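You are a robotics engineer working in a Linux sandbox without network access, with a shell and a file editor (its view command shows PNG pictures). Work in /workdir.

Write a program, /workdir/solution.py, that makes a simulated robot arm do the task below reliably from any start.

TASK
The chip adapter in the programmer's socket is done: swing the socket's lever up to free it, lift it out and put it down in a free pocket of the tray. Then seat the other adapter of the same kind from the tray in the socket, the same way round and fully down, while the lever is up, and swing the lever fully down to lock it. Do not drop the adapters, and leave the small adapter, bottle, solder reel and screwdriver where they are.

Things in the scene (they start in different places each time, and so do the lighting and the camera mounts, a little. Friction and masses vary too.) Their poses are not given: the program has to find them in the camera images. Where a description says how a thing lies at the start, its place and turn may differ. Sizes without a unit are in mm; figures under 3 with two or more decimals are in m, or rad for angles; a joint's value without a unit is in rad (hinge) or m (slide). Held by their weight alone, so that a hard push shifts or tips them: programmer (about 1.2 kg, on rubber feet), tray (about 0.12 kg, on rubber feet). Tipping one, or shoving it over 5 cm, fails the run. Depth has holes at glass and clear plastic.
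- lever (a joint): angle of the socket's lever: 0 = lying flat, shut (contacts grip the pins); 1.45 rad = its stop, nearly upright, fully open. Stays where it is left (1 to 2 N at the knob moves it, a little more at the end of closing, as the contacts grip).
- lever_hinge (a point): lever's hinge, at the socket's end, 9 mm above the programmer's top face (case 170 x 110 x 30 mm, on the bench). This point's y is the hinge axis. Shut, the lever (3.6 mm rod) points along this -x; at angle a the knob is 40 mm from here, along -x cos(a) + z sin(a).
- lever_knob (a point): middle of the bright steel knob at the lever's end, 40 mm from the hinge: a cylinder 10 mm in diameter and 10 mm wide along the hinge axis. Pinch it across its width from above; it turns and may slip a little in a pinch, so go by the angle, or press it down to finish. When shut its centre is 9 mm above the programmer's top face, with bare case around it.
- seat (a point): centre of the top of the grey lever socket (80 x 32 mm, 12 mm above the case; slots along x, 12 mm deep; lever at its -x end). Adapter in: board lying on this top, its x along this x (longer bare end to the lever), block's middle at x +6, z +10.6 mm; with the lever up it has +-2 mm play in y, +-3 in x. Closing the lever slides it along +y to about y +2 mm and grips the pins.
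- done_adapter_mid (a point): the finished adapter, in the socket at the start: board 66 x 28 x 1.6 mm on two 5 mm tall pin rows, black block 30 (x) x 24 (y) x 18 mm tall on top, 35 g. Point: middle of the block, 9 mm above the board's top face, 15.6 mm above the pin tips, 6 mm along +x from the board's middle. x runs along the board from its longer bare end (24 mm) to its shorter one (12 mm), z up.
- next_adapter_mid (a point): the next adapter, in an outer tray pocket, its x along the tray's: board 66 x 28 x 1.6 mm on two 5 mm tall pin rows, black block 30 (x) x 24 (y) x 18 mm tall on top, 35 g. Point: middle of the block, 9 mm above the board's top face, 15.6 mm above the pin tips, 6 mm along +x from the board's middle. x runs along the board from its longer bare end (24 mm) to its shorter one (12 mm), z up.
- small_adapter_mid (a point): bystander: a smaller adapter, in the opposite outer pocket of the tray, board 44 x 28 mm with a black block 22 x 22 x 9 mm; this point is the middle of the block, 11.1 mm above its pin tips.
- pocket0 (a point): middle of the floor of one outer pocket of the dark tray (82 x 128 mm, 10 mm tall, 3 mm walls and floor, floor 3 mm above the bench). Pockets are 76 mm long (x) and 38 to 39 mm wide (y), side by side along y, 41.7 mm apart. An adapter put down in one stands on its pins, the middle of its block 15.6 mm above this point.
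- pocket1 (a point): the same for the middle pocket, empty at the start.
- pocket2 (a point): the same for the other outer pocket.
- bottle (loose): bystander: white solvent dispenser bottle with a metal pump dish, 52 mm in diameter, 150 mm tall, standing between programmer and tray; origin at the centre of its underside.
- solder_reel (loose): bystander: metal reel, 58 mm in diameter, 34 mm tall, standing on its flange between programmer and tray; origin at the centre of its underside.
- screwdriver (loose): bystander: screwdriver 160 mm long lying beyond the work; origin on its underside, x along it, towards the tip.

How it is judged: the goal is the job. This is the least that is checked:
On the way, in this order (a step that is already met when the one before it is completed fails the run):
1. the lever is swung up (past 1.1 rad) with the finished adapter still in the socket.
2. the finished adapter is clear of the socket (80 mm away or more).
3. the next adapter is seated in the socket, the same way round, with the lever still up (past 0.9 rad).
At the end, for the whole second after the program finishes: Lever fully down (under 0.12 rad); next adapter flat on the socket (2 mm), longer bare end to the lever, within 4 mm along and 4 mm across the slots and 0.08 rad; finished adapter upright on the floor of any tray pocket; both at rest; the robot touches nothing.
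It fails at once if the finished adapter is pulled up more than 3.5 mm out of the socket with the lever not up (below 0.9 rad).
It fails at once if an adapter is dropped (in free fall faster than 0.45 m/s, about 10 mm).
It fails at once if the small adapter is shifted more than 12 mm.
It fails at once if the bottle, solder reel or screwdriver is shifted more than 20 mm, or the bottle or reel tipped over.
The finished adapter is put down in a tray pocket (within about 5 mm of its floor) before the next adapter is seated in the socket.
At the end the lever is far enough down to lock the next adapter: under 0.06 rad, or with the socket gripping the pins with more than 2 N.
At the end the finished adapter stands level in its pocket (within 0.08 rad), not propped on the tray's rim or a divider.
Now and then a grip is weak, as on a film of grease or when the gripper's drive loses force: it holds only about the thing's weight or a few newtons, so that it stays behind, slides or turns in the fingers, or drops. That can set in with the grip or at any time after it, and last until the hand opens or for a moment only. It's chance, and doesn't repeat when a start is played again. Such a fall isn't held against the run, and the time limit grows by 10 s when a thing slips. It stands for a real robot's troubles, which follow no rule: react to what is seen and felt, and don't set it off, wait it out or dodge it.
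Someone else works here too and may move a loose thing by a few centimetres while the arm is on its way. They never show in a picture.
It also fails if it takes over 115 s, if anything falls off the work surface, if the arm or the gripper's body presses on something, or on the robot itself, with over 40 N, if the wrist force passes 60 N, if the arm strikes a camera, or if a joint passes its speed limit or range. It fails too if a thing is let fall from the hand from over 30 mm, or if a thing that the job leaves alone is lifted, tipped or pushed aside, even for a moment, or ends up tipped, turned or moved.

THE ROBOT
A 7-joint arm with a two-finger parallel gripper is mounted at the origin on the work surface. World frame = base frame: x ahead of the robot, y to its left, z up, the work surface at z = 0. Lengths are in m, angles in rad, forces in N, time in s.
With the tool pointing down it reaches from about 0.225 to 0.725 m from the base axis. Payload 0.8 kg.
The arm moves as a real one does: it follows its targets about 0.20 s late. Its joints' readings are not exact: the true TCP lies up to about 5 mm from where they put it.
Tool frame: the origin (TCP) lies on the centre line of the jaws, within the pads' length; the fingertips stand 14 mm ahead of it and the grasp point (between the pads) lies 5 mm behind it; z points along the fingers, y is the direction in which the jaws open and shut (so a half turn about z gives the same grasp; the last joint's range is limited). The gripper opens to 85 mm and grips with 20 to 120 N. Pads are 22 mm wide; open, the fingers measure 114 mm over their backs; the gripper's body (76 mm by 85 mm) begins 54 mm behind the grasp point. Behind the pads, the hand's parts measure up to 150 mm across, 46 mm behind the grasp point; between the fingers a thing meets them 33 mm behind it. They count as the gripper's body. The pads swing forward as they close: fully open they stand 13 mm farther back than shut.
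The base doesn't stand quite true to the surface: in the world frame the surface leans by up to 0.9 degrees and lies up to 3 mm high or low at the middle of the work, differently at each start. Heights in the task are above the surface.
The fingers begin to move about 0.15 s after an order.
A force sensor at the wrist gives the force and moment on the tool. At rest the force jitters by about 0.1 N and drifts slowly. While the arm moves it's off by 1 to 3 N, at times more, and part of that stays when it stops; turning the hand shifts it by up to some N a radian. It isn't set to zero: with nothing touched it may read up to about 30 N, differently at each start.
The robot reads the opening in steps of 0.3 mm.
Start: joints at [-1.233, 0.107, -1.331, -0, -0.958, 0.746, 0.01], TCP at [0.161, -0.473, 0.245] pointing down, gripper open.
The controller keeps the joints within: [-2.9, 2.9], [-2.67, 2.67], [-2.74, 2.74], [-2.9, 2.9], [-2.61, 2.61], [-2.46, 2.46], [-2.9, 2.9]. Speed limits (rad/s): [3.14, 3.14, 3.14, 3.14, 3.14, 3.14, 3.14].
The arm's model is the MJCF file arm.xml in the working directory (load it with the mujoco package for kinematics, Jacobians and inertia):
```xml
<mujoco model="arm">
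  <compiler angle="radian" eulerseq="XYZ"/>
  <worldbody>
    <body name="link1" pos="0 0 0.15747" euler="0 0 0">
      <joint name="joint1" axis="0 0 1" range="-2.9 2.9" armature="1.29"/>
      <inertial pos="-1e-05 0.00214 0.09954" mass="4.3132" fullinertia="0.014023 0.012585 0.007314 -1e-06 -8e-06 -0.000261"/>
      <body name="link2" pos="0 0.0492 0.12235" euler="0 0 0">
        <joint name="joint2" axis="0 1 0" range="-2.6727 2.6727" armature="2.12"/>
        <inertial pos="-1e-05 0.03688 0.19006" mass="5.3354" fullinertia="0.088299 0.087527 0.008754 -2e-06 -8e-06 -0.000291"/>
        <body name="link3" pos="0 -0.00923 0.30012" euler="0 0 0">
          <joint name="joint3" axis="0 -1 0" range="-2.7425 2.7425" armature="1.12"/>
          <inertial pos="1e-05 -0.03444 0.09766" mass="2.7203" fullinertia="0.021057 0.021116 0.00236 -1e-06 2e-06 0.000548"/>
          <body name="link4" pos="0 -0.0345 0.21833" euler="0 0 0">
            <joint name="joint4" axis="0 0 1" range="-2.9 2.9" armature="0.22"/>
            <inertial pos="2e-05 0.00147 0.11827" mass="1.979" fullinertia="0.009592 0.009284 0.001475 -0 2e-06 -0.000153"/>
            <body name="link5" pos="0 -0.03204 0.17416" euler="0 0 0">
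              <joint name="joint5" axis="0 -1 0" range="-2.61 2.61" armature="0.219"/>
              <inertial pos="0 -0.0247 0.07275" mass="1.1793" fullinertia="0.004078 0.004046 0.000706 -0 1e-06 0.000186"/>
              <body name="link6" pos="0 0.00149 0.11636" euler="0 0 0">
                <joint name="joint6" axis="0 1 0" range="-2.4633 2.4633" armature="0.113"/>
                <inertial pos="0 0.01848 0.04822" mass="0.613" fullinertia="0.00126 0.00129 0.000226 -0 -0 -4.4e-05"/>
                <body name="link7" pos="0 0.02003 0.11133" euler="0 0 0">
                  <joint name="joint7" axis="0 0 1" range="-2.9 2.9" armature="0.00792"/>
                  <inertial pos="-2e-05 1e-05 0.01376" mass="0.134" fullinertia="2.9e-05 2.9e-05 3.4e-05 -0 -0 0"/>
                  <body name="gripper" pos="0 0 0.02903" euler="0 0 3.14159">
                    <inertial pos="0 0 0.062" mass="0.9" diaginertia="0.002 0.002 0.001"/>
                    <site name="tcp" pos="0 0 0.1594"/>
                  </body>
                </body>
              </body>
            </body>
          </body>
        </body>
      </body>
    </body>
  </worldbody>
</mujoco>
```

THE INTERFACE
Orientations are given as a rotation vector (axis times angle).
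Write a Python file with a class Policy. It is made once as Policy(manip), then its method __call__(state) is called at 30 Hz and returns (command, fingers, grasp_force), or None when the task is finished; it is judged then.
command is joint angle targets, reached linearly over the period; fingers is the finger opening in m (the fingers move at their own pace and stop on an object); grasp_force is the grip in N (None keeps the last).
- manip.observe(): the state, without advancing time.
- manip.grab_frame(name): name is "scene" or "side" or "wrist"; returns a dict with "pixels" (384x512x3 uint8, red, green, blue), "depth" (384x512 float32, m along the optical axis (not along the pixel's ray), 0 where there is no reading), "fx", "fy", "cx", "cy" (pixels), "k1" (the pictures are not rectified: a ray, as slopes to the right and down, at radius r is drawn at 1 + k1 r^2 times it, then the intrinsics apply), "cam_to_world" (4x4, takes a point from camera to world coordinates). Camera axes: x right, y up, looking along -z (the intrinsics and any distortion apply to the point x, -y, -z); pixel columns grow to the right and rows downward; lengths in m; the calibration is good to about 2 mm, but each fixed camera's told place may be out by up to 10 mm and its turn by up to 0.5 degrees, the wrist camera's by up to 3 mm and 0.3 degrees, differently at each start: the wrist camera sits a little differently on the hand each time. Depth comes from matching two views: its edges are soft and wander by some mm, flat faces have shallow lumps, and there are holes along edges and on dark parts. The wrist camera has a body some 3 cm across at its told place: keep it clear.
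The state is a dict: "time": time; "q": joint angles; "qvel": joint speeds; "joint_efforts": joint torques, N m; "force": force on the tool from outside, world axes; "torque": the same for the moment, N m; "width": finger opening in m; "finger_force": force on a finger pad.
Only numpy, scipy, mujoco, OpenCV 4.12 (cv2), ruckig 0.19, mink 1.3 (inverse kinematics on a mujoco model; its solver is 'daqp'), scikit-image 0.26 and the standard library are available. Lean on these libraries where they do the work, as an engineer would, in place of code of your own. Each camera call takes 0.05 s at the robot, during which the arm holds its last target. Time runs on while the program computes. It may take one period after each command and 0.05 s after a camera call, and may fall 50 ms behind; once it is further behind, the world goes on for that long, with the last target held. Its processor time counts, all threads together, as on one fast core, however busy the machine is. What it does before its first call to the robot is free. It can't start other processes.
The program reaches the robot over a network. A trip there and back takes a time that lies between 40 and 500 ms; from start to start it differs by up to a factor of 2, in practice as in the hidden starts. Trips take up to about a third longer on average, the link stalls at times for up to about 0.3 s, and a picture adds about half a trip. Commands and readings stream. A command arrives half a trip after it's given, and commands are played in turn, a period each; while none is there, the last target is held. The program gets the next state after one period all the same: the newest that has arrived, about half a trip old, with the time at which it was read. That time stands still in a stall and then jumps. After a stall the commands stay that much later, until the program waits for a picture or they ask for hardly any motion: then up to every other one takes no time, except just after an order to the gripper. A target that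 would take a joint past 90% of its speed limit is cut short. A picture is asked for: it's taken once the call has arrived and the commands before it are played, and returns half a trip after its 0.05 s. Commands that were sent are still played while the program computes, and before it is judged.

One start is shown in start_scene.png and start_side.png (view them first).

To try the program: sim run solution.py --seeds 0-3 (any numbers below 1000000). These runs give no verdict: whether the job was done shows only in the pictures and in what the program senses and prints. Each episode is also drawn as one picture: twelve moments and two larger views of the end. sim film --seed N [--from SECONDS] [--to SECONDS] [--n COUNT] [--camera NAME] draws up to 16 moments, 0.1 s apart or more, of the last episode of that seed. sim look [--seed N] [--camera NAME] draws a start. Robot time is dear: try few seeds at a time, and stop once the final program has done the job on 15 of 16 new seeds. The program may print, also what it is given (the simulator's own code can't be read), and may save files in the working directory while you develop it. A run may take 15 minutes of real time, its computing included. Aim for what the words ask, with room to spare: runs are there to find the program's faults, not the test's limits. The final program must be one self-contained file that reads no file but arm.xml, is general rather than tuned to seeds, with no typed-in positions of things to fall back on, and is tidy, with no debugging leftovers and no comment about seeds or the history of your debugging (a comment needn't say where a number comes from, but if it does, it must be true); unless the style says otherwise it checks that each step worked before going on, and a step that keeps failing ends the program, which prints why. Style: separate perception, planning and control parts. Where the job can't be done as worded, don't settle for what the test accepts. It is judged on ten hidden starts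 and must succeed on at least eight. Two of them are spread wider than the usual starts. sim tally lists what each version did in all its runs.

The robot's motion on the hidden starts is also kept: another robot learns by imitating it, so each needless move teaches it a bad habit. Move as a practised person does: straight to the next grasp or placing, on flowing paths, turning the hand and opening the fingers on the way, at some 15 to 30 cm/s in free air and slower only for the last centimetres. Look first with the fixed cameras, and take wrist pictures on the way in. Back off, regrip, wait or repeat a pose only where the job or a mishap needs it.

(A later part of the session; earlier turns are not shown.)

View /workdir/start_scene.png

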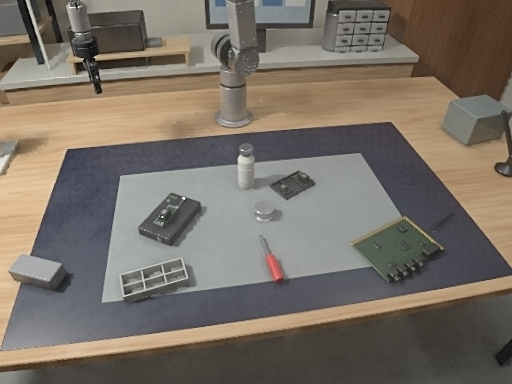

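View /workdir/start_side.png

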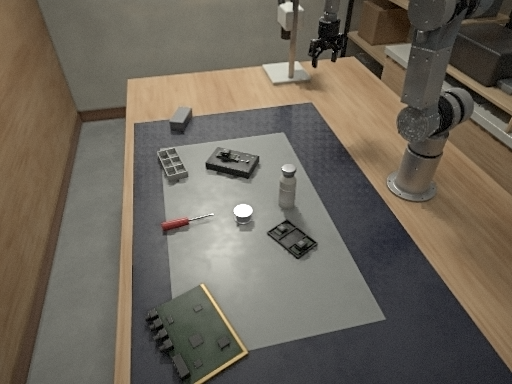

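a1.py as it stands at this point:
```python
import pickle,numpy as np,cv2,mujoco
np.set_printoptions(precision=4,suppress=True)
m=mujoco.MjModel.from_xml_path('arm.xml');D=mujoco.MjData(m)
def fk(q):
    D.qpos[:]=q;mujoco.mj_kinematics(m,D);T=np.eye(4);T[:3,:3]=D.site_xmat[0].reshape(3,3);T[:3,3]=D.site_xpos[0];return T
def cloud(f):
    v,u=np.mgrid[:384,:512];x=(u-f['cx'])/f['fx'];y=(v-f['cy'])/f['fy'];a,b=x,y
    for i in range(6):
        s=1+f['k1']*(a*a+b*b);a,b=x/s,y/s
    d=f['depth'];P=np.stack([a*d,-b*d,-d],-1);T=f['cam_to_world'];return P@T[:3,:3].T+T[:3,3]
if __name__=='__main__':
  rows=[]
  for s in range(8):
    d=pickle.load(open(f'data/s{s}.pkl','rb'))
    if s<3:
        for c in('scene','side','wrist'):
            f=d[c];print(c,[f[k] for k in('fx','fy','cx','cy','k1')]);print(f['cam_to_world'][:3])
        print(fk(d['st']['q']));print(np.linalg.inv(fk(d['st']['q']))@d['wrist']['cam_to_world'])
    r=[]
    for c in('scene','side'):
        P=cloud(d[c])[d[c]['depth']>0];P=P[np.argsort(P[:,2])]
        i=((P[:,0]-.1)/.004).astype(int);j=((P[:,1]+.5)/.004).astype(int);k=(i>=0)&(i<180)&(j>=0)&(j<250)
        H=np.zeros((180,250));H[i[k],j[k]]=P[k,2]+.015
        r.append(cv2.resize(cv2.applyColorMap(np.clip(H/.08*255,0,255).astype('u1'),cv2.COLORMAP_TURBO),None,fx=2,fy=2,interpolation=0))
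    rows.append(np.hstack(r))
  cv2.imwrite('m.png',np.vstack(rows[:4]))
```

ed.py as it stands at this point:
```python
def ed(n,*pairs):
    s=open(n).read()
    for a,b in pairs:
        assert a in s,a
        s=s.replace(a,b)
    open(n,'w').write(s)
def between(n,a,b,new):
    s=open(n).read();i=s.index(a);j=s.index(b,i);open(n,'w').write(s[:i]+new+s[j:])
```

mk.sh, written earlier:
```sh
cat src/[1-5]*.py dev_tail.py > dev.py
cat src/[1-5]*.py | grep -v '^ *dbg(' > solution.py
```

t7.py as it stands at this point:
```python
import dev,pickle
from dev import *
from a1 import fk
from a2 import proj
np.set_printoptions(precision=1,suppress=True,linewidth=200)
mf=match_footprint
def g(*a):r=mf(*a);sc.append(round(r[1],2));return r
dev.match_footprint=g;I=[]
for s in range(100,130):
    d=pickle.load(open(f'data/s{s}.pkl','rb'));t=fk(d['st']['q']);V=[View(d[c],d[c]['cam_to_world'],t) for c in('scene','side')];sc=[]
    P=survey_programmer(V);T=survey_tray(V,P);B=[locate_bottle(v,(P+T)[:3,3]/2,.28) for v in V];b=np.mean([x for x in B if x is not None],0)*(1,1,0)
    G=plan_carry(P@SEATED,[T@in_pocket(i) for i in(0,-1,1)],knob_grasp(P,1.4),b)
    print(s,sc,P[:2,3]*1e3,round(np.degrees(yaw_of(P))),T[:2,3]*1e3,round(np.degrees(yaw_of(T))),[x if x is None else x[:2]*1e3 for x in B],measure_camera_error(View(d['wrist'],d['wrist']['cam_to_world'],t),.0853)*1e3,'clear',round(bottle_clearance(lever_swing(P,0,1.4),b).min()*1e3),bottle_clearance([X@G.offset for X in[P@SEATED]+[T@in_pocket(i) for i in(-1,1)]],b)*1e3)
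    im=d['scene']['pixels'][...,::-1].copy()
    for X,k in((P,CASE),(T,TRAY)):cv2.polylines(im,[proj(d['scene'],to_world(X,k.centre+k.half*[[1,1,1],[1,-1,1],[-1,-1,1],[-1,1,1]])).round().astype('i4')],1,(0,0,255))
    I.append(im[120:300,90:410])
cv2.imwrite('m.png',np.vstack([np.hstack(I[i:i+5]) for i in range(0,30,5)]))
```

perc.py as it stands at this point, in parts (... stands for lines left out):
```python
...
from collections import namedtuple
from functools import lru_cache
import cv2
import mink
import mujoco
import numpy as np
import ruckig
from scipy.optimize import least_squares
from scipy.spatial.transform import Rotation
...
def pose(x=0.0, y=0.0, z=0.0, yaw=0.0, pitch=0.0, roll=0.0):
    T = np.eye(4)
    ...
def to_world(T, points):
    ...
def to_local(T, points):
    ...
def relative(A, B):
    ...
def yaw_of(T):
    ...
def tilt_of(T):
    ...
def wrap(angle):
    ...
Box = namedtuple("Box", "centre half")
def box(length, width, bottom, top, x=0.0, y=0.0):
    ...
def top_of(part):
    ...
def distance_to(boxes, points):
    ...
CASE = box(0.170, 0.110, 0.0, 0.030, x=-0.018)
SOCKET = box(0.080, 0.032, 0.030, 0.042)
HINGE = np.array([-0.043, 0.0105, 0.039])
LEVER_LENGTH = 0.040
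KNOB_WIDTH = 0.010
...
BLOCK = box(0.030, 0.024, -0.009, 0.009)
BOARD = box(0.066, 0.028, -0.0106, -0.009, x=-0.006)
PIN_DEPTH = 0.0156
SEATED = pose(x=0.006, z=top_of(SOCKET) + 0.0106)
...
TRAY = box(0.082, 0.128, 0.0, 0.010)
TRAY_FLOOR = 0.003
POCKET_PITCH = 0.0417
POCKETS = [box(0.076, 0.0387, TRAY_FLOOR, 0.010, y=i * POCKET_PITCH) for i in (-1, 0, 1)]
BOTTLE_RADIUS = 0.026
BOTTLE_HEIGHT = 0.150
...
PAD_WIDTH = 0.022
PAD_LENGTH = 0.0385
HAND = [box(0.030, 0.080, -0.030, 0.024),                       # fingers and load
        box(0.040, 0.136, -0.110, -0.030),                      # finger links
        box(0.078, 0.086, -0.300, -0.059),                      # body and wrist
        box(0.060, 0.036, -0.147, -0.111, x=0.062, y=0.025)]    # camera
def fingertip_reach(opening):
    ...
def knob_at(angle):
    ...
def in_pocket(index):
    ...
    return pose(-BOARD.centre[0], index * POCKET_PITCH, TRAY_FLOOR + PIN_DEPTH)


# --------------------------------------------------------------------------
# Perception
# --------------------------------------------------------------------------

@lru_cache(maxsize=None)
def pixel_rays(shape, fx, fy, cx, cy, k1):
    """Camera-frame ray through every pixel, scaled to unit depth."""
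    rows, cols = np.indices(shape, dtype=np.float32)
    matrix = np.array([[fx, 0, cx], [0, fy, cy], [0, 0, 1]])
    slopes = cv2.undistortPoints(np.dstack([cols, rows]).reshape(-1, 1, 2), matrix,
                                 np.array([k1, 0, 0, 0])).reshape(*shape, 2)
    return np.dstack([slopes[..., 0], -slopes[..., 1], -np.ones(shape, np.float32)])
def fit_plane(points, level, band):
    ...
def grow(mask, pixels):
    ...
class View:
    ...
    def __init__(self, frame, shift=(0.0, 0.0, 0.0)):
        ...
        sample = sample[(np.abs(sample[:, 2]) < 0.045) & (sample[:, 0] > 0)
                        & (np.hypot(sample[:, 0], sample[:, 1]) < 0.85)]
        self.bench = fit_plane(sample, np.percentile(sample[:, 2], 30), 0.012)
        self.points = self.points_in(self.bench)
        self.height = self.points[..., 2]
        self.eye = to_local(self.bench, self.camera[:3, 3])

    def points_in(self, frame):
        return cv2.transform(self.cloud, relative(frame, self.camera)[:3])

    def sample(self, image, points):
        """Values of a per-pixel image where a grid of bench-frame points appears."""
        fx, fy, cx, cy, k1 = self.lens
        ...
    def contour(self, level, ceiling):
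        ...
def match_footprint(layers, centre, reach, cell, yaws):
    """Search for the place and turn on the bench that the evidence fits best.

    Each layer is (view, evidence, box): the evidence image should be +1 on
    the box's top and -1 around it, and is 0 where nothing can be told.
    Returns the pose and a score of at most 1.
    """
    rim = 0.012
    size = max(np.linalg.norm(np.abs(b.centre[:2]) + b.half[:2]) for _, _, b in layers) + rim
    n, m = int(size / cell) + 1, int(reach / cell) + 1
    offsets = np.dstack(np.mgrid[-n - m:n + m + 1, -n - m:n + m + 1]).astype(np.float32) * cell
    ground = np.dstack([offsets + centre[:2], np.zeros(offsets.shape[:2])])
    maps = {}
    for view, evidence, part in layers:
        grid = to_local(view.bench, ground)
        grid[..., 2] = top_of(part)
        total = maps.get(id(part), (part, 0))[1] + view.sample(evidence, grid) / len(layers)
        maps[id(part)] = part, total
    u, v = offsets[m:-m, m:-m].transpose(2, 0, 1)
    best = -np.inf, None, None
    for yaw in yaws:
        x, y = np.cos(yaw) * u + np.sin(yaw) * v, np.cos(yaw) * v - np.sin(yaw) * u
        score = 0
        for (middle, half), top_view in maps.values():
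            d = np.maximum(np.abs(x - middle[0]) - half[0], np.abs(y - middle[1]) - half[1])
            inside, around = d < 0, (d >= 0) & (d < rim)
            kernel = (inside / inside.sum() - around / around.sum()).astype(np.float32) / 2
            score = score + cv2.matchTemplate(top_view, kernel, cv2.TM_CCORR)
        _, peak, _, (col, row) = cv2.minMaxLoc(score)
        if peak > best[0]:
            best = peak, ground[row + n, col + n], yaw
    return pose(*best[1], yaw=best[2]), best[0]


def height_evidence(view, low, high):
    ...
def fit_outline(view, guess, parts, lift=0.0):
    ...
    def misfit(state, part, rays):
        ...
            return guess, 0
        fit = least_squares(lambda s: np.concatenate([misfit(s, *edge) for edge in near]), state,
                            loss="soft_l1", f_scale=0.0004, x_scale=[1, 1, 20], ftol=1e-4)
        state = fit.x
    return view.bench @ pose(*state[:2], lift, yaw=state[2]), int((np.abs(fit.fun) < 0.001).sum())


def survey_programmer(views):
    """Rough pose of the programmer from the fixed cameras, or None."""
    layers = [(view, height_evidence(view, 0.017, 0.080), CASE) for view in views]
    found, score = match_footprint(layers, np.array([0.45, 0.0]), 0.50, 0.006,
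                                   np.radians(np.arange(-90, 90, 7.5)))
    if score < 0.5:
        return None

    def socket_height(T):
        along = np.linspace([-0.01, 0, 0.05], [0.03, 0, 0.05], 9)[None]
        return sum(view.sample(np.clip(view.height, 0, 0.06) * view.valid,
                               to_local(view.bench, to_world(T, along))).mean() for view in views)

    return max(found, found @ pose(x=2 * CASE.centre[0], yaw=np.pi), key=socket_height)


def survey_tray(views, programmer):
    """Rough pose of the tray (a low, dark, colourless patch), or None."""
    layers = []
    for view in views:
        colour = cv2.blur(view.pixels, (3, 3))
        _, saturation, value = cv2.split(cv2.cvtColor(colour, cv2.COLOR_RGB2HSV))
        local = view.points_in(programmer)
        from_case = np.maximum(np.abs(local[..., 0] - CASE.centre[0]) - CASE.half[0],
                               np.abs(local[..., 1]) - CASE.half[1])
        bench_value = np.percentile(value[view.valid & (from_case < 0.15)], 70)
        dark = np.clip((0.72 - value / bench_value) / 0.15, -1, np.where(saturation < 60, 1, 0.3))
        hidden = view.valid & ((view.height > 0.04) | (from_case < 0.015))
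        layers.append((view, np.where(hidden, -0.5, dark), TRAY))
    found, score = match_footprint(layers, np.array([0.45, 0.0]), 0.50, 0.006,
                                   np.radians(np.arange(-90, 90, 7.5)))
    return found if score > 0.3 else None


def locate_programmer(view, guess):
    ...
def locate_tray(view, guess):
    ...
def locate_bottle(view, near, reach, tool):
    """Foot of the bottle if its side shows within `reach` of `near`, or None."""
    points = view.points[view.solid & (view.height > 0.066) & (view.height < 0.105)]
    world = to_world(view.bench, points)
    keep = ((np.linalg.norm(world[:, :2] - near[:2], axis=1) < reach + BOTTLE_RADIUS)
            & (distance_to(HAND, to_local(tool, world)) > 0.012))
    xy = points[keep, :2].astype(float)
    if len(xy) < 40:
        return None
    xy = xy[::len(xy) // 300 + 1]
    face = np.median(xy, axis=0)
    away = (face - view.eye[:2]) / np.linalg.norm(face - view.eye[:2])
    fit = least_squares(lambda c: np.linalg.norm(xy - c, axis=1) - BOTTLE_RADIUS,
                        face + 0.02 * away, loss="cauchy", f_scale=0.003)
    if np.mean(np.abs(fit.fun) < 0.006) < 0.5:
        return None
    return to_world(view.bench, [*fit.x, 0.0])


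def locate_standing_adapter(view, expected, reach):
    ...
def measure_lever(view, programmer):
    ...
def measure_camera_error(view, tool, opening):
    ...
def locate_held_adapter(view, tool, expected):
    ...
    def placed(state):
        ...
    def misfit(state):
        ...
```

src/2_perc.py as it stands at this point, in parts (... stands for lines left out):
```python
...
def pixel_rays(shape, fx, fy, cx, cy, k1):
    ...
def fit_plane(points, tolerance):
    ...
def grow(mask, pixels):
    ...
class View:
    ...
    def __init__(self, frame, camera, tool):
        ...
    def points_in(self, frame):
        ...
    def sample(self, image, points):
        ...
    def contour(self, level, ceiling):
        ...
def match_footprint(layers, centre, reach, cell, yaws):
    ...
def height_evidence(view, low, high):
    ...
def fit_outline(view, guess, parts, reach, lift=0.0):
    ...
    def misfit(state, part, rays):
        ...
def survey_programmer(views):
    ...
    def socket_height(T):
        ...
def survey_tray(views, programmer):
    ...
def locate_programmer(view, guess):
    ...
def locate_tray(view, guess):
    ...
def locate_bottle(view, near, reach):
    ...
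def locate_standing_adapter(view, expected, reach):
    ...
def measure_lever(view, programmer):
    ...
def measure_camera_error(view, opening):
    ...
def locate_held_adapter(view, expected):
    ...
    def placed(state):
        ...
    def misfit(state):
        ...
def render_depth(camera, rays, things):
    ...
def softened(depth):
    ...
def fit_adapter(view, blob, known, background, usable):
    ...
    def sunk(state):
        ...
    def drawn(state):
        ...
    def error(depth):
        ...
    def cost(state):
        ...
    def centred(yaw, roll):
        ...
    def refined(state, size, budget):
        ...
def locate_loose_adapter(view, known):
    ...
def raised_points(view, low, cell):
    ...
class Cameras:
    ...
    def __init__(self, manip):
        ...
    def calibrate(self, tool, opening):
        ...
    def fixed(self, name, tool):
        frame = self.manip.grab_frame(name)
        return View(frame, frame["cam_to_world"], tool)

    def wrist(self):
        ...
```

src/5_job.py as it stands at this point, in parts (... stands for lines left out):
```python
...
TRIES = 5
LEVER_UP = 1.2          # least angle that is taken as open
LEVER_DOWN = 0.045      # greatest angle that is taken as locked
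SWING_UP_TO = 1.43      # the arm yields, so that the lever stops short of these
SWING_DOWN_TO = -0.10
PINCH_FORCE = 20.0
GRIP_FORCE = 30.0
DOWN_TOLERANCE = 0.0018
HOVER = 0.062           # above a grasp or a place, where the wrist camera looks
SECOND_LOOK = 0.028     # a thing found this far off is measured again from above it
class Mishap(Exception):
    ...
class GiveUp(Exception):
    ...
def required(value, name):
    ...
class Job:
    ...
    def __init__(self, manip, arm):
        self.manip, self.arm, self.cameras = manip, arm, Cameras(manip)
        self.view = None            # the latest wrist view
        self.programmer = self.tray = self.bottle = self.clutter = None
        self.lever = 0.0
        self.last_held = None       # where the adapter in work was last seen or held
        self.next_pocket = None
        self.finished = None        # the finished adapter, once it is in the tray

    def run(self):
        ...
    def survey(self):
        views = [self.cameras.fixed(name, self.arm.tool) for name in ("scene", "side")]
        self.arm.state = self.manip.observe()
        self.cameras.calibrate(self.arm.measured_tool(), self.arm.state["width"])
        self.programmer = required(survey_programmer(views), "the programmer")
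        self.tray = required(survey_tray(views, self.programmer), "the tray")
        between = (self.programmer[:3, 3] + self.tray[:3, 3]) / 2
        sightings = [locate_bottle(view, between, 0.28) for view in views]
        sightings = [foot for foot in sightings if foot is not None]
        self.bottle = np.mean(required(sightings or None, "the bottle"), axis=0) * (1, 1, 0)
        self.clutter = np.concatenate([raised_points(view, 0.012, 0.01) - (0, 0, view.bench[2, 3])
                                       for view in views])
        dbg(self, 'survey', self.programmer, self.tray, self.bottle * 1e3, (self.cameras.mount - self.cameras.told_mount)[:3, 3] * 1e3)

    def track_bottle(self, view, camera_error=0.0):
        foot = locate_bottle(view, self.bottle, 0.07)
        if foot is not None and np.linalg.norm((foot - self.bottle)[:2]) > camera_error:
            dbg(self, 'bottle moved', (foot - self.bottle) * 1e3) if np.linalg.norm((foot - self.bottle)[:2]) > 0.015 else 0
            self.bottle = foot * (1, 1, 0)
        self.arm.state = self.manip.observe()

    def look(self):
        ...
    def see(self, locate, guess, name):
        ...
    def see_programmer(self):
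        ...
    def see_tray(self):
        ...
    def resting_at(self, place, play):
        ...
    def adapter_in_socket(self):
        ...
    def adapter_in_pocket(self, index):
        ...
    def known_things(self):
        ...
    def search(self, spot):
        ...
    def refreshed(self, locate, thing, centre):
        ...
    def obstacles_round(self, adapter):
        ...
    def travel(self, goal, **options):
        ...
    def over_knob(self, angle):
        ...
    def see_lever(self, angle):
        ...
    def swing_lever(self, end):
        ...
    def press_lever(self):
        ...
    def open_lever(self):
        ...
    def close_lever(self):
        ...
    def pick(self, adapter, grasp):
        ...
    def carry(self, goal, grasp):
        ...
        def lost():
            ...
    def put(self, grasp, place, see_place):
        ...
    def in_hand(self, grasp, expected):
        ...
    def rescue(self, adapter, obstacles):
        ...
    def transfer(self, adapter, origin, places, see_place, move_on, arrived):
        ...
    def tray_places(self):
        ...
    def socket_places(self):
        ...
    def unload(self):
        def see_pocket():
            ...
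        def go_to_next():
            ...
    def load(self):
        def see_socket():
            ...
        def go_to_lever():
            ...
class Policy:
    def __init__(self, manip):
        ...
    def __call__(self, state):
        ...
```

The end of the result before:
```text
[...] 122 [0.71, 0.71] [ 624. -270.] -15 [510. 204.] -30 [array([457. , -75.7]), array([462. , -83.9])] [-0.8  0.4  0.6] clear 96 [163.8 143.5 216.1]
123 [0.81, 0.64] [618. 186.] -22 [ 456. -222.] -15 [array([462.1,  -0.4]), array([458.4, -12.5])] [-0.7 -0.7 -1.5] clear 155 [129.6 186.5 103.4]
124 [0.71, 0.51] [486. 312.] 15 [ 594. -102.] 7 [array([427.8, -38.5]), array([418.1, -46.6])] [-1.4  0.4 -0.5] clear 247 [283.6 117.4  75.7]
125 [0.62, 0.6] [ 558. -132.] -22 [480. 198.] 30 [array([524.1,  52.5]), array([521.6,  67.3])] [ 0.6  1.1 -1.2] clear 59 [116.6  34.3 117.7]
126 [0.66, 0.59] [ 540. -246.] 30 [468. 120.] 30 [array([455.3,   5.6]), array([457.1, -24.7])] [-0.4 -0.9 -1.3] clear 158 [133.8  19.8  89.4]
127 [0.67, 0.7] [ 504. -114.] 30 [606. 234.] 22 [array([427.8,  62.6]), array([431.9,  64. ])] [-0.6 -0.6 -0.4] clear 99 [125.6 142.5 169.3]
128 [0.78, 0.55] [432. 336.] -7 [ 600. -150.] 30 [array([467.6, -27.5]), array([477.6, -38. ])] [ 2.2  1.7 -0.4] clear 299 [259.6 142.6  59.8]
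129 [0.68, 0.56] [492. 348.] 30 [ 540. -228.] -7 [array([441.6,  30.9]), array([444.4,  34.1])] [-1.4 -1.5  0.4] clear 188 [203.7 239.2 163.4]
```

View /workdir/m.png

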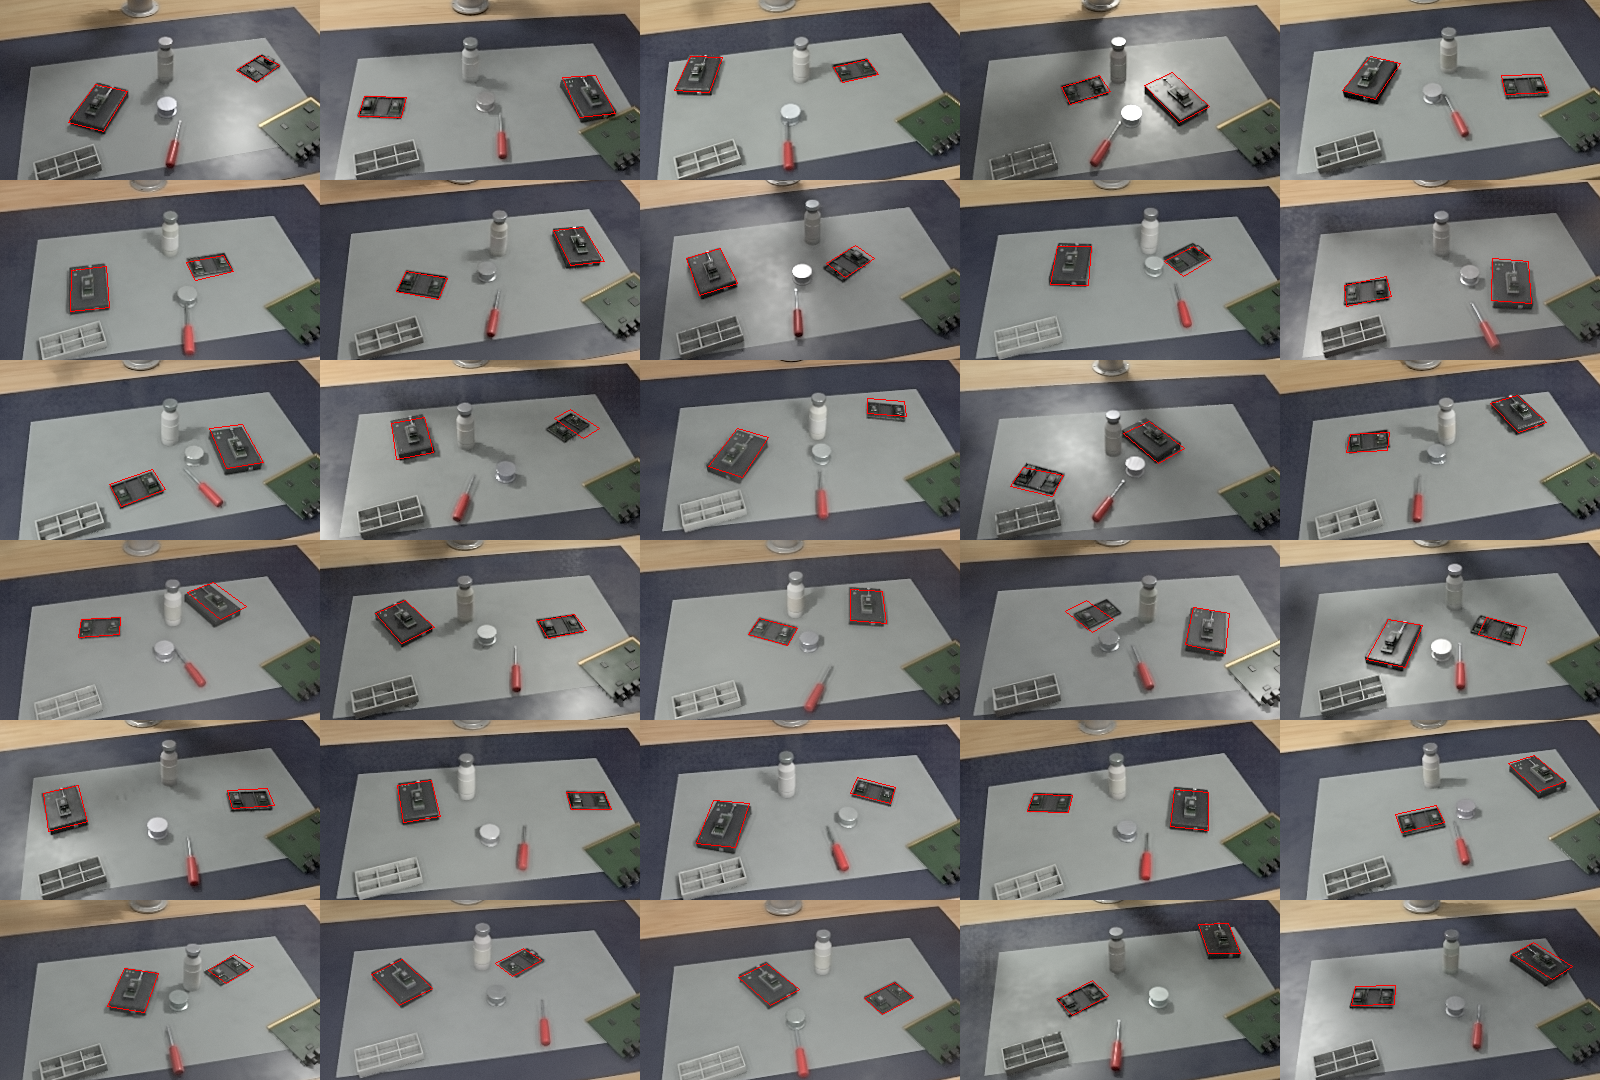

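```bash
cd /workdir; python - <<'E'
from dev import *
import pickle
from a1 import fk
for k in (0,.5,.75,1):
    D=[];Z=[]
    for s in [*range(8),*range(100,130)]:
        d=pickle.load(open(f'data/s{s}.pkl','rb'));t=fk(d['st']['q']);B=[]
        for c in('scene','side'):
            f=d[c];v=View(f,f['cam_to_world'],t);z=-to_local(v.bench,[.5,0,0])[2];h=v.camera[2,3];Z.append(z)
            v=View(dict(f,depth=f['depth']*np.float32(h/(h-k*z))),v.camera,t);B.append(locate_bottle(v,np.array([.5,0]),.2))
        D.append(np.linalg.norm((B[0]-B[1])[:2]))
    print(k,np.mean(D),np.max(D),np.mean(Z),np.std(Z))
E
python - <<'E'
from ed import *
P='src/2_perc.py'
ed(P,('''        bench_value = np.percentile(value[view.valid & (from_case < 0.15)], 70)
        dark = np.clip((0.72 - value / bench_value) / 0.15, -1,''','''        surround = cv2.morphologyEx(cv2.medianBlur(value, 15), cv2.MORPH_CLOSE,
                                    np.ones((61, 61), np.uint8))
        dark = np.clip((0.74 - value / (surround + 1.0)) / 0.15, -1,'''),
("np.where(hidden, -0.5, dark)","np.where(hidden, -0.5, dark)"),
('''        frame = self.manip.grab_frame(name)
        return View(frame, frame["cam_to_world"], tool)
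''','''        """A bench that shows too high or low is mostly due to the depth's scale: undo that."""
        frame = self.manip.grab_frame(name)
        view = View(frame, frame["cam_to_world"], tool)
        scale = 1 - 0.75 * to_local(view.bench, WORK_CENTRE)[2] / view.camera[2, 3]
        return View({**frame, "depth": frame["depth"] * np.float32(scale)}, view.camera, tool)
'''),("np.array([0.45, 0.0]), 0.50","WORK_CENTRE, 0.50"),
('''@lru_cache(maxsize=None)
def pixel_rays''','''WORK_CENTRE = np.array([0.475, 0.0, 0.0])       # middle of the arm's reach, straight ahead


@lru_cache(maxsize=None)
def pixel_rays'''))
ed('src/5_job.py',('''np.concatenate([raised_points(view, 0.012, 0.01) - (0, 0, view.bench[2, 3])
                                       for view in views])''','np.concatenate([raised_points(view, 0.012, 0.01) for view in views])'))
ed('t7.py',("V=[View(d[c],d[c]['cam_to_world'],t) for","V=[Cameras(type('M',(),{'grab_frame':lambda s,n:d[n]})()).fixed(c,t) for"),
("    G=plan","    V2=[copy.copy(v) for v in V]\n    for v in V2:\n        v.height=np.where(np.linalg.norm(v.points_in(T)[...,:2],axis=-1)<.1,.1,v.height)\n    survey_tray(V2,P)\n    for v in V2:\n        v.height=np.where(np.linalg.norm(v.points_in(P)[...,:2],axis=-1)<.14,0,v.height)\n    survey_programmer(V2)\n    G=plan"),("import dev,","import copy,dev,"))
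E
sh mk.sh; python t7.py | cut -c1-130
```

View /workdir/m.png

```text
0 0.012650765590988721 0.030354472751679105 0.0005503283564064237 0.006564304004062651
0.5 0.013510635747344563 0.030182721481239204 0.0005503283564064237 0.006564304004062651
0.75 0.014330505669880145 0.03023749122548768 0.0005503283564064237 0.006564304004062651
1 0.015367274621843808 0.03107214575069078 0.0005503283564064237 0.006564304004062651
100 [0.72, 0.64, 0.37, 0.48] [ 601. -210.] -30 [499. 336.] 30 [array([472.7,  24.4]), array([481.3,  14.9])] [-1.7 -0.3 -1.4] clea
101 [0.76, 0.59, 0.43, 0.47] [643. 294.] 0 [ 583. -324.] -7 [array([474.5, -44.8]), array([468.4, -55. ])] [-0.8  0.4 -2.2] clear 
102 [0.71, 0.59, 0.38, 0.49] [ 451. -324.] -15 [499. 180.] 7 [array([489.4,  -0.3]), array([496.5, -10.5])] [ 1.1 -0.6  2.2] clear
103 [0.6, 0.48, 0.42, 0.48] [643. 132.] 22 [ 529. -132.] 7 [array([489.1, -19.3]), array([478.8,  -2.7])] [-1.2  1.1 -0.8] clear 6
104 [0.62, 0.51, 0.37, 0.46] [ 541. -240.] -30 [613. 228.] -7 [array([496.6,  12.2]), array([484. ,  10.6])] [-1.5 -0.9 -0.9] clea
105 [0.78, 0.62, 0.44, 0.46] [ 601. -258.] 0 [535. 120.] 7 [array([436.6,   6.3]), array([452.2,   4.2])] [ 1.1  2.9 -2.2] clear 1
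106 [0.8, 0.64, 0.37, 0.46] [547. 294.] 0 [ 595. -210.] -22 [array([485.6,  33.9]), array([498.6,  40.1])] [ 0.5  0.4 -2. ] clear 
107 [0.65, 0.52, 0.42, 0.44] [ 571. -294.] 15 [583. 126.] 38 [array([448.5,  33.8]), array([439.5,  39.6])] [-0.1  0.8  0.2] clear
108 [0.66, 0.56, 0.41, 0.48] [ 541. -180.] -7 [529. 192.] 30 [array([450.4,  74.6]), array([468.6,  75.1])] [-2.2 -0.5  1.4] clear
109 [0.76, 0.57, 0.41, 0.5] [679. 162.] -15 [ 619. -252.] 7 [array([469. , -15.7]), array([472. , -12.9])] [ 0.7  2.7 -0.5] clear 
110 [0.73, 0.59, 0.38, 0.49] [637. 186.] 0 [ 697. -120.] 15 [array([518.7,  15.3]), array([513.9,  -9.8])] [-1.5 -0.1 -2.3] clear 
111 [0.62, 0.51, 0.42, 0.48] [ 511. -240.] 7 [499. 264.] 30 [array([517.5, -74.4]), array([535.1, -85.9])] [-0.8  0.3 -1.5] clear 
112 [0.66, 0.6, 0.41, 0.53] [ 613. -240.] -30 [439. 264.] -15 [array([528.4,  16.2]), array([509.2,   6. ])] [ 0.3  1.5 -1. ] clea
113 [0.7, 0.54, 0.42, 0.46] [529.  90.] 30 [ 637. -282.] -22 [array([518.8, -49.6]), array([541.3, -59.5])] [ 2.6 -0.1 -0.1] clear
114 [0.71, 0.54, 0.43, 0.49] [457. 276.] 15 [ 469. -234.] 7 [array([495.4,  16.4]), array([510.7,   1.6])] [-1.1 -0.2  1.1] clear 
115 [0.65, 0.64, 0.41, 0.42] [481. 180.] 22 [ 493. -216.] -7 [array([499.6,  14. ]), array([502.2,  22.1])] [ 1.1 -0.4  2.4] clear
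116 [0.67, 0.63, 0.4, 0.48] [ 523. -240.] 30 [583. 228.] 7 [array([484. , -58.3]), array([494. , -59.2])] [ 2.4 -2.  -0. ] clear 1
117 [0.68, 0.61, 0.36, 0.45] [487. 204.] -15 [ 523. -108.] -30 [array([440.2, -25.5]), array([454.7, -21.3])] [ 0.9 -0.1  2.7] cle
118 [0.69, 0.46, 0.38, 0.47] [625. 204.] -22 [ 487. -102.] 30 [array([508.2,  45.2]), array([516.5,  51.2])] [ 0.3 -1.3  0.6] clea
119 [0.54, 0.53, 0.41, 0.42] [ 619. -192.] -22 [577. 120.] -30 [array([437.8,  12.2]), array([454. ,  32.9])] [-2.8  0.5 -1.3] cle
120 [0.66, 0.63, 0.42, 0.48] [ 547. -318.] 7 [589. 234.] -7 [array([440.9,  13.3]), array([441.6,  17.7])] [ 0.7 -1.4 -0.4] clear 
121 [0.61, 0.69, 0.42, 0.47] [ 529. -210.] 7 [553. 324.] -7 [array([462.8, -60.7]), array([482.7, -61. ])] [ 2.1  2.  -2. ] clear 
122 [0.66, 0.66, 0.43, 0.48] [ 625. -270.] -22 [511. 204.] -30 [array([466.6, -76.6]), array([460.8, -87.7])] [-0.8  0.4  0.6] cle
123 [0.83, 0.64, 0.44, 0.48] [613. 186.] -22 [ 457. -222.] -15 [array([454.1,   1.3]), array([457.2, -15.8])] [-0.7 -0.7 -1.5] cle
124 [0.72, 0.57, 0.38, 0.46] [487. 312.] 15 [595. -96.] 7 [array([425.8, -38.3]), array([418.5, -45.6])] [-1.4  0.4 -0.5] clear 24
125 [0.62, 0.62, 0.38, 0.47] [ 559. -132.] -22 [481. 198.] 30 [array([525.8,  52. ]), array([522.1,  69.2])] [ 0.6  1.1 -1.2] clea
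126 [0.67, 0.6, 0.44, 0.47] [ 535. -246.] 30 [469. 120.] 30 [array([451.6,   6.1]), array([457.4, -23.5])] [-0.4 -0.9 -1.3] clear 
127 [0.67, 0.69, 0.41, 0.48] [ 499. -114.] 30 [607. 234.] 22 [array([425.7,  63.1]), array([430.6,  60.8])] [-0.6 -0.6 -0.4] clear
128 [0.77, 0.52, 0.42, 0.46] [433. 336.] -7 [ 607. -156.] 30 [array([473.3, -28.4]), array([479.1, -33.1])] [ 2.2  1.7 -0.4] clear
129 [0.66, 0.55, 0.4, 0.46] [493. 342.] 30 [ 541. -234.] -7 [array([443.7,  30.5]), array([443. ,  29.9])] [-1.4 -1.5  0.4] clear
```

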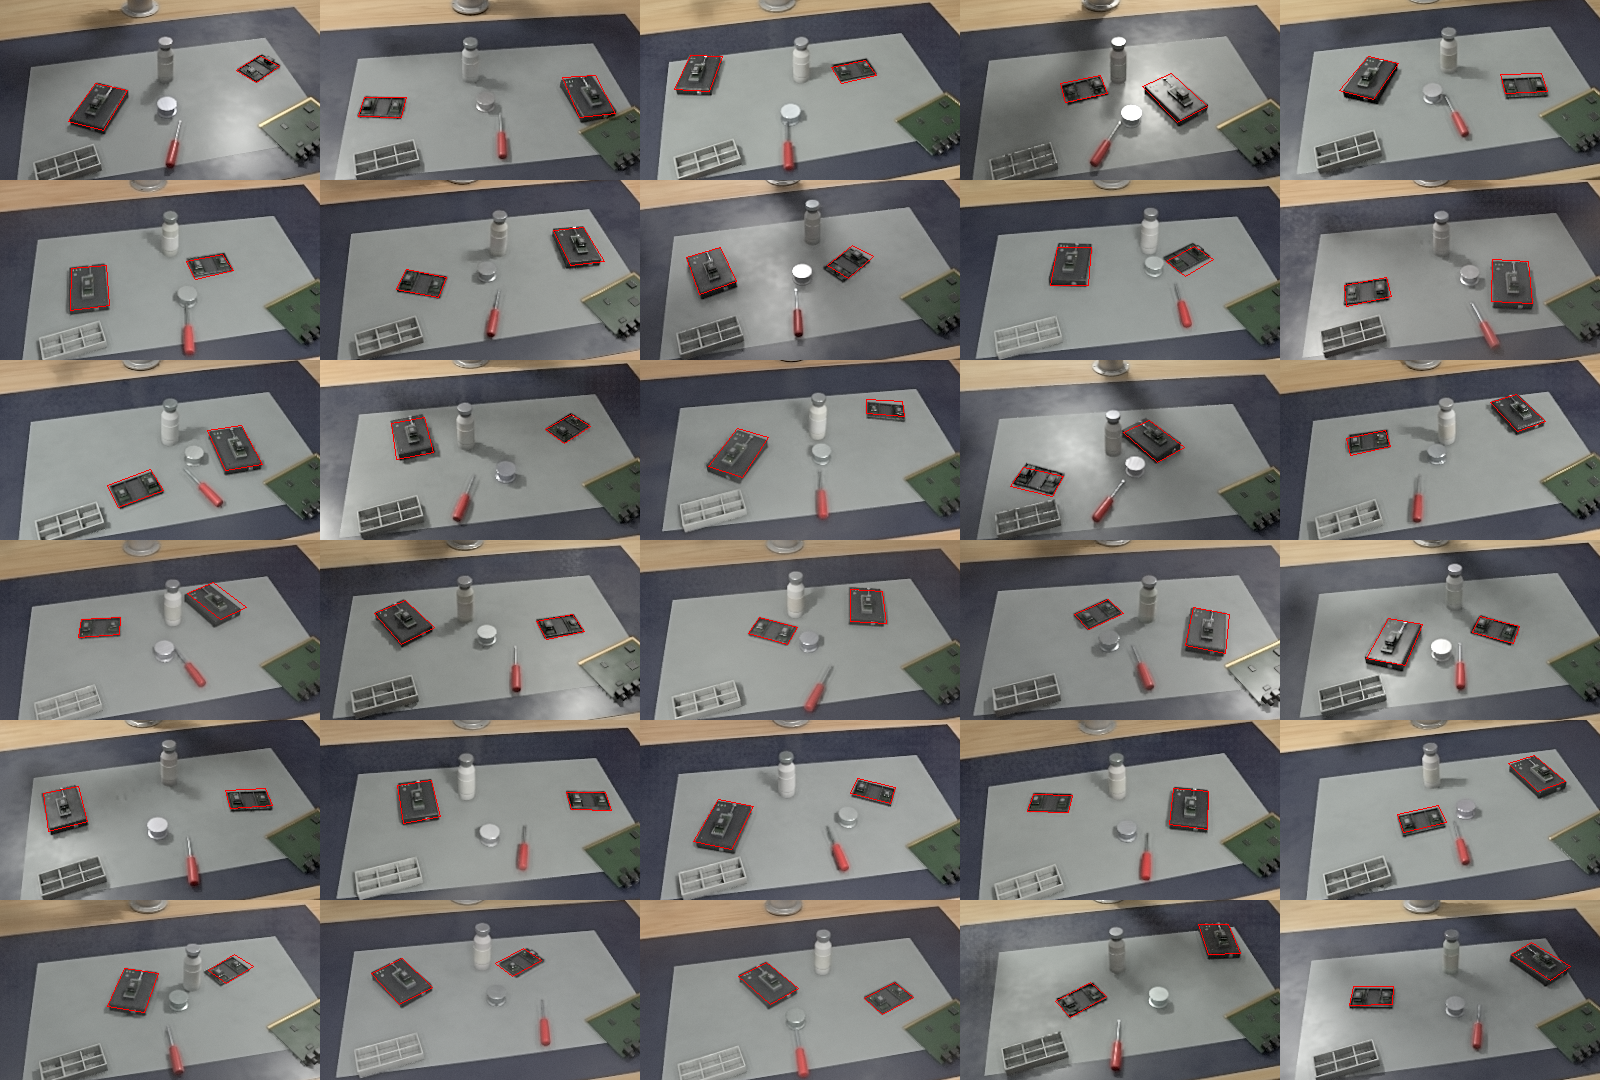

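```bash
cd /workdir; python - <<'E'
from ed import *
P='src/2_perc.py'
between(P,'        """A bench that shows too high','    def wrist','''        frame = self.manip.grab_frame(name)
        return View(frame, frame["cam_to_world"], tool)

''')
ed(P,('''    def points_in(self''','''    def shift(self, offset):
        """Correct the camera's place, and with it all that it shows."""
        self.camera, self.bench = pose(*offset) @ self.camera, pose(*offset) @ self.bench

    def points_in(self'''),
("    best = -np.inf, None, None\n","    radius = np.linalg.norm(ground[n:-n, n:-n], axis=2)\n    reachable = ((radius > 0.22) & (radius < 0.76)).astype(np.uint8)\n    best = -np.inf, None, None\n"),
("cv2.minMaxLoc(score)","cv2.minMaxLoc(score, reachable)"),
('''def survey_programmer''','''def survey_bottle(views):
    """Foot of the bottle from the fixed cameras, or None. Aligns the views on it."""
    sightings = [(view, locate_bottle(view, WORK_CENTRE, 0.32)) for view in views]
    sightings = [(view, foot) for view, foot in sightings if foot is not None]
    if not sightings:
        return None
    bottle = np.mean([foot for _, foot in sightings], axis=0)
    for view, foot in sightings:
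        view.shift(bottle - foot)
    return bottle


def survey_programmer'''),
("return to_world(view.bench, [*fit.x, 0.0])","return to_world(view.bench, [*fit.x, 0.0]) * (1, 1, 0)"),("if score < 0.5:","if score < 0.4:"))
between('src/5_job.py','        self.programmer = required(survey_p','        self.clutter =','''        self.bottle = required(survey_bottle(views), "the bottle")
        self.programmer = required(survey_programmer(views), "the programmer")
        self.tray = required(survey_tray(views, self.programmer), "the tray")
''')
ed('src/5_job.py',("foot * (1, 1, 0)","foot"),("np.linalg.norm((foot - self.bottle)[:2]) > camera","np.linalg.norm(foot - self.bottle) > camera"))
ed('t7.py',("    P=survey_programmer(V)","    survey_bottle(V);P=survey_programmer(V)"),("sc.append(round(r[1],2))","sc.append(round(r[1],2));len(sc)==3 and sc.append((r[0][:2,3]*1e3).round().tolist())"))
E
sh mk.sh; sed -i 's/^    return max(found, found @ pose(x=2/    print(round(1e3*abs(socket_height(found)-socket_height(found @ pose(x=2 * CASE.centre[0], yaw=np.pi)))),end=" | ")\n&/' dev.py; python t7.py | cut -c1-95; sh mk.sh
```

```text
38 | 100 [0.68, 0.59, 0.34, [523.0, -18.0], 0.23] [ 601. -210.] -30 [493. 342.] 30 [array([478.
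36 | 101 [0.73, 0.61, 0.32, [169.0, 294.0], 0.23] [643. 294.] 0 [ 583. -330.] -7 [array([470.7,
24 | 102 [0.68, 0.58, 0.37, [169.0, 300.0], 0.25] [ 451. -324.] -15 [493. 180.] 7 [array([493.2
30 | 103 [0.69, 0.49, 0.3, [163.0, 162.0], 0.24] [637. 150.] 22 [ 535. -120.] 7 [array([481.6, 
25 | 104 [0.67, 0.59, 0.34, [517.0, 60.0], 0.26] [ 535. -234.] -30 [619. 228.] -7 [array([491.3
15 | 105 [0.77, 0.64, 0.36, [163.0, 294.0], 0.24] [ 607. -252.] 0 [541. 120.] 7 [array([450.3, 
40 | 106 [0.78, 0.64, 0.35, [163.0, 276.0], 0.27] [541. 294.] 0 [ 595. -204.] -22 [array([490.8
29 | 107 [0.66, 0.54, 0.3, [175.0, 138.0], 0.26] [ 571. -288.] 15 [589. 126.] 38 [array([442.8,
30 | 108 [0.74, 0.66, 0.35, [169.0, 294.0], 0.28] [ 541. -180.] -7 [529. 186.] 30 [array([463.8
35 | 109 [0.76, 0.55, 0.33, [295.0, -78.0], 0.26] [679. 162.] -15 [ 619. -252.] 7 [array([470.4
28 | 110 [0.7, 0.63, 0.36, [169.0, 282.0], 0.24] [631. 192.] 0 [ 697. -126.] 15 [array([511.7, 
33 | 111 [0.63, 0.52, 0.37, [169.0, 288.0], 0.26] [ 499. -246.] 7 [493. 270.] 30 [array([524.9,
32 | 112 [0.68, 0.61, 0.37, [169.0, 282.0], 0.27] [ 613. -252.] -30 [439. 264.] -15 [array([515
21 | 113 [0.63, 0.53, 0.33, [565.0, -42.0], 0.2] [517.  96.] 38 [ 631. -276.] -30 [array([531.5
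23 | 114 [0.63, 0.58, 0.32, [163.0, 306.0], 0.33] [457. 282.] 15 [ 469. -234.] 0 [array([507.8,
37 | 115 [0.68, 0.65, 0.35, [169.0, 294.0], 0.19] [481. 174.] 22 [ 487. -210.] -7 [array([499. 
15 | 116 [0.62, 0.61, 0.34, [163.0, 300.0], 0.26] [ 523. -240.] 30 [577. 234.] 7 [array([488.7,
34 | 117 [0.68, 0.6, 0.32, [157.0, 300.0], 0.25] [481. 204.] -15 [ 529. -108.] -30 [array([448.
38 | 118 [0.74, 0.47, 0.37, [163.0, 294.0], 0.25] [625. 210.] -22 [ 481. -102.] 30 [array([508.
31 | 119 [0.68, 0.58, 0.32, [295.0, 138.0], 0.25] [ 625. -186.] -30 [583. 126.] -30 [array([447
37 | 120 [0.67, 0.65, 0.38, [169.0, 156.0], 0.25] [ 541. -318.] 7 [589. 240.] -7 [array([438.9,
11 | 121 [0.63, 0.59, 0.34, [169.0, 306.0], 0.22] [ 529. -210.] 7 [547. 324.] -7 [array([471.8,
25 | 122 [0.68, 0.68, 0.37, [163.0, 282.0], 0.24] [ 625. -276.] -22 [505. 204.] -30 [array([459
25 | 123 [0.7, 0.67, 0.38, [169.0, 300.0], 0.25] [613. 180.] -22 [ 457. -228.] -15 [array([460.
30 | 124 [0.7, 0.6, 0.36, [163.0, 306.0], 0.26] [493. 312.] 15 [ 601. -102.] 7 [array([423. , -
38 | 125 [0.66, 0.66, 0.35, [163.0, 288.0], 0.2] [ 547. -120.] -22 [481. 192.] 30 [array([522.8
22 | 126 [0.64, 0.61, 0.33, [163.0, 300.0], 0.2] [ 541. -258.] 30 [469. 126.] 30 [array([456.2,
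21 | 127 [0.67, 0.7, 0.36, [163.0, 288.0], 0.24] [ 505. -114.] 30 [607. 234.] 22 [array([429.9,
53 | 128 [0.72, 0.52, 0.33, [163.0, 450.0], 0.26] [421. 336.] -7 [ 601. -162.] 30 [array([472.6
31 | 129 [0.67, 0.55, 0.34, [157.0, 228.0], 0.25] [493. 342.] 30 [ 541. -228.] -7 [array([443.
```

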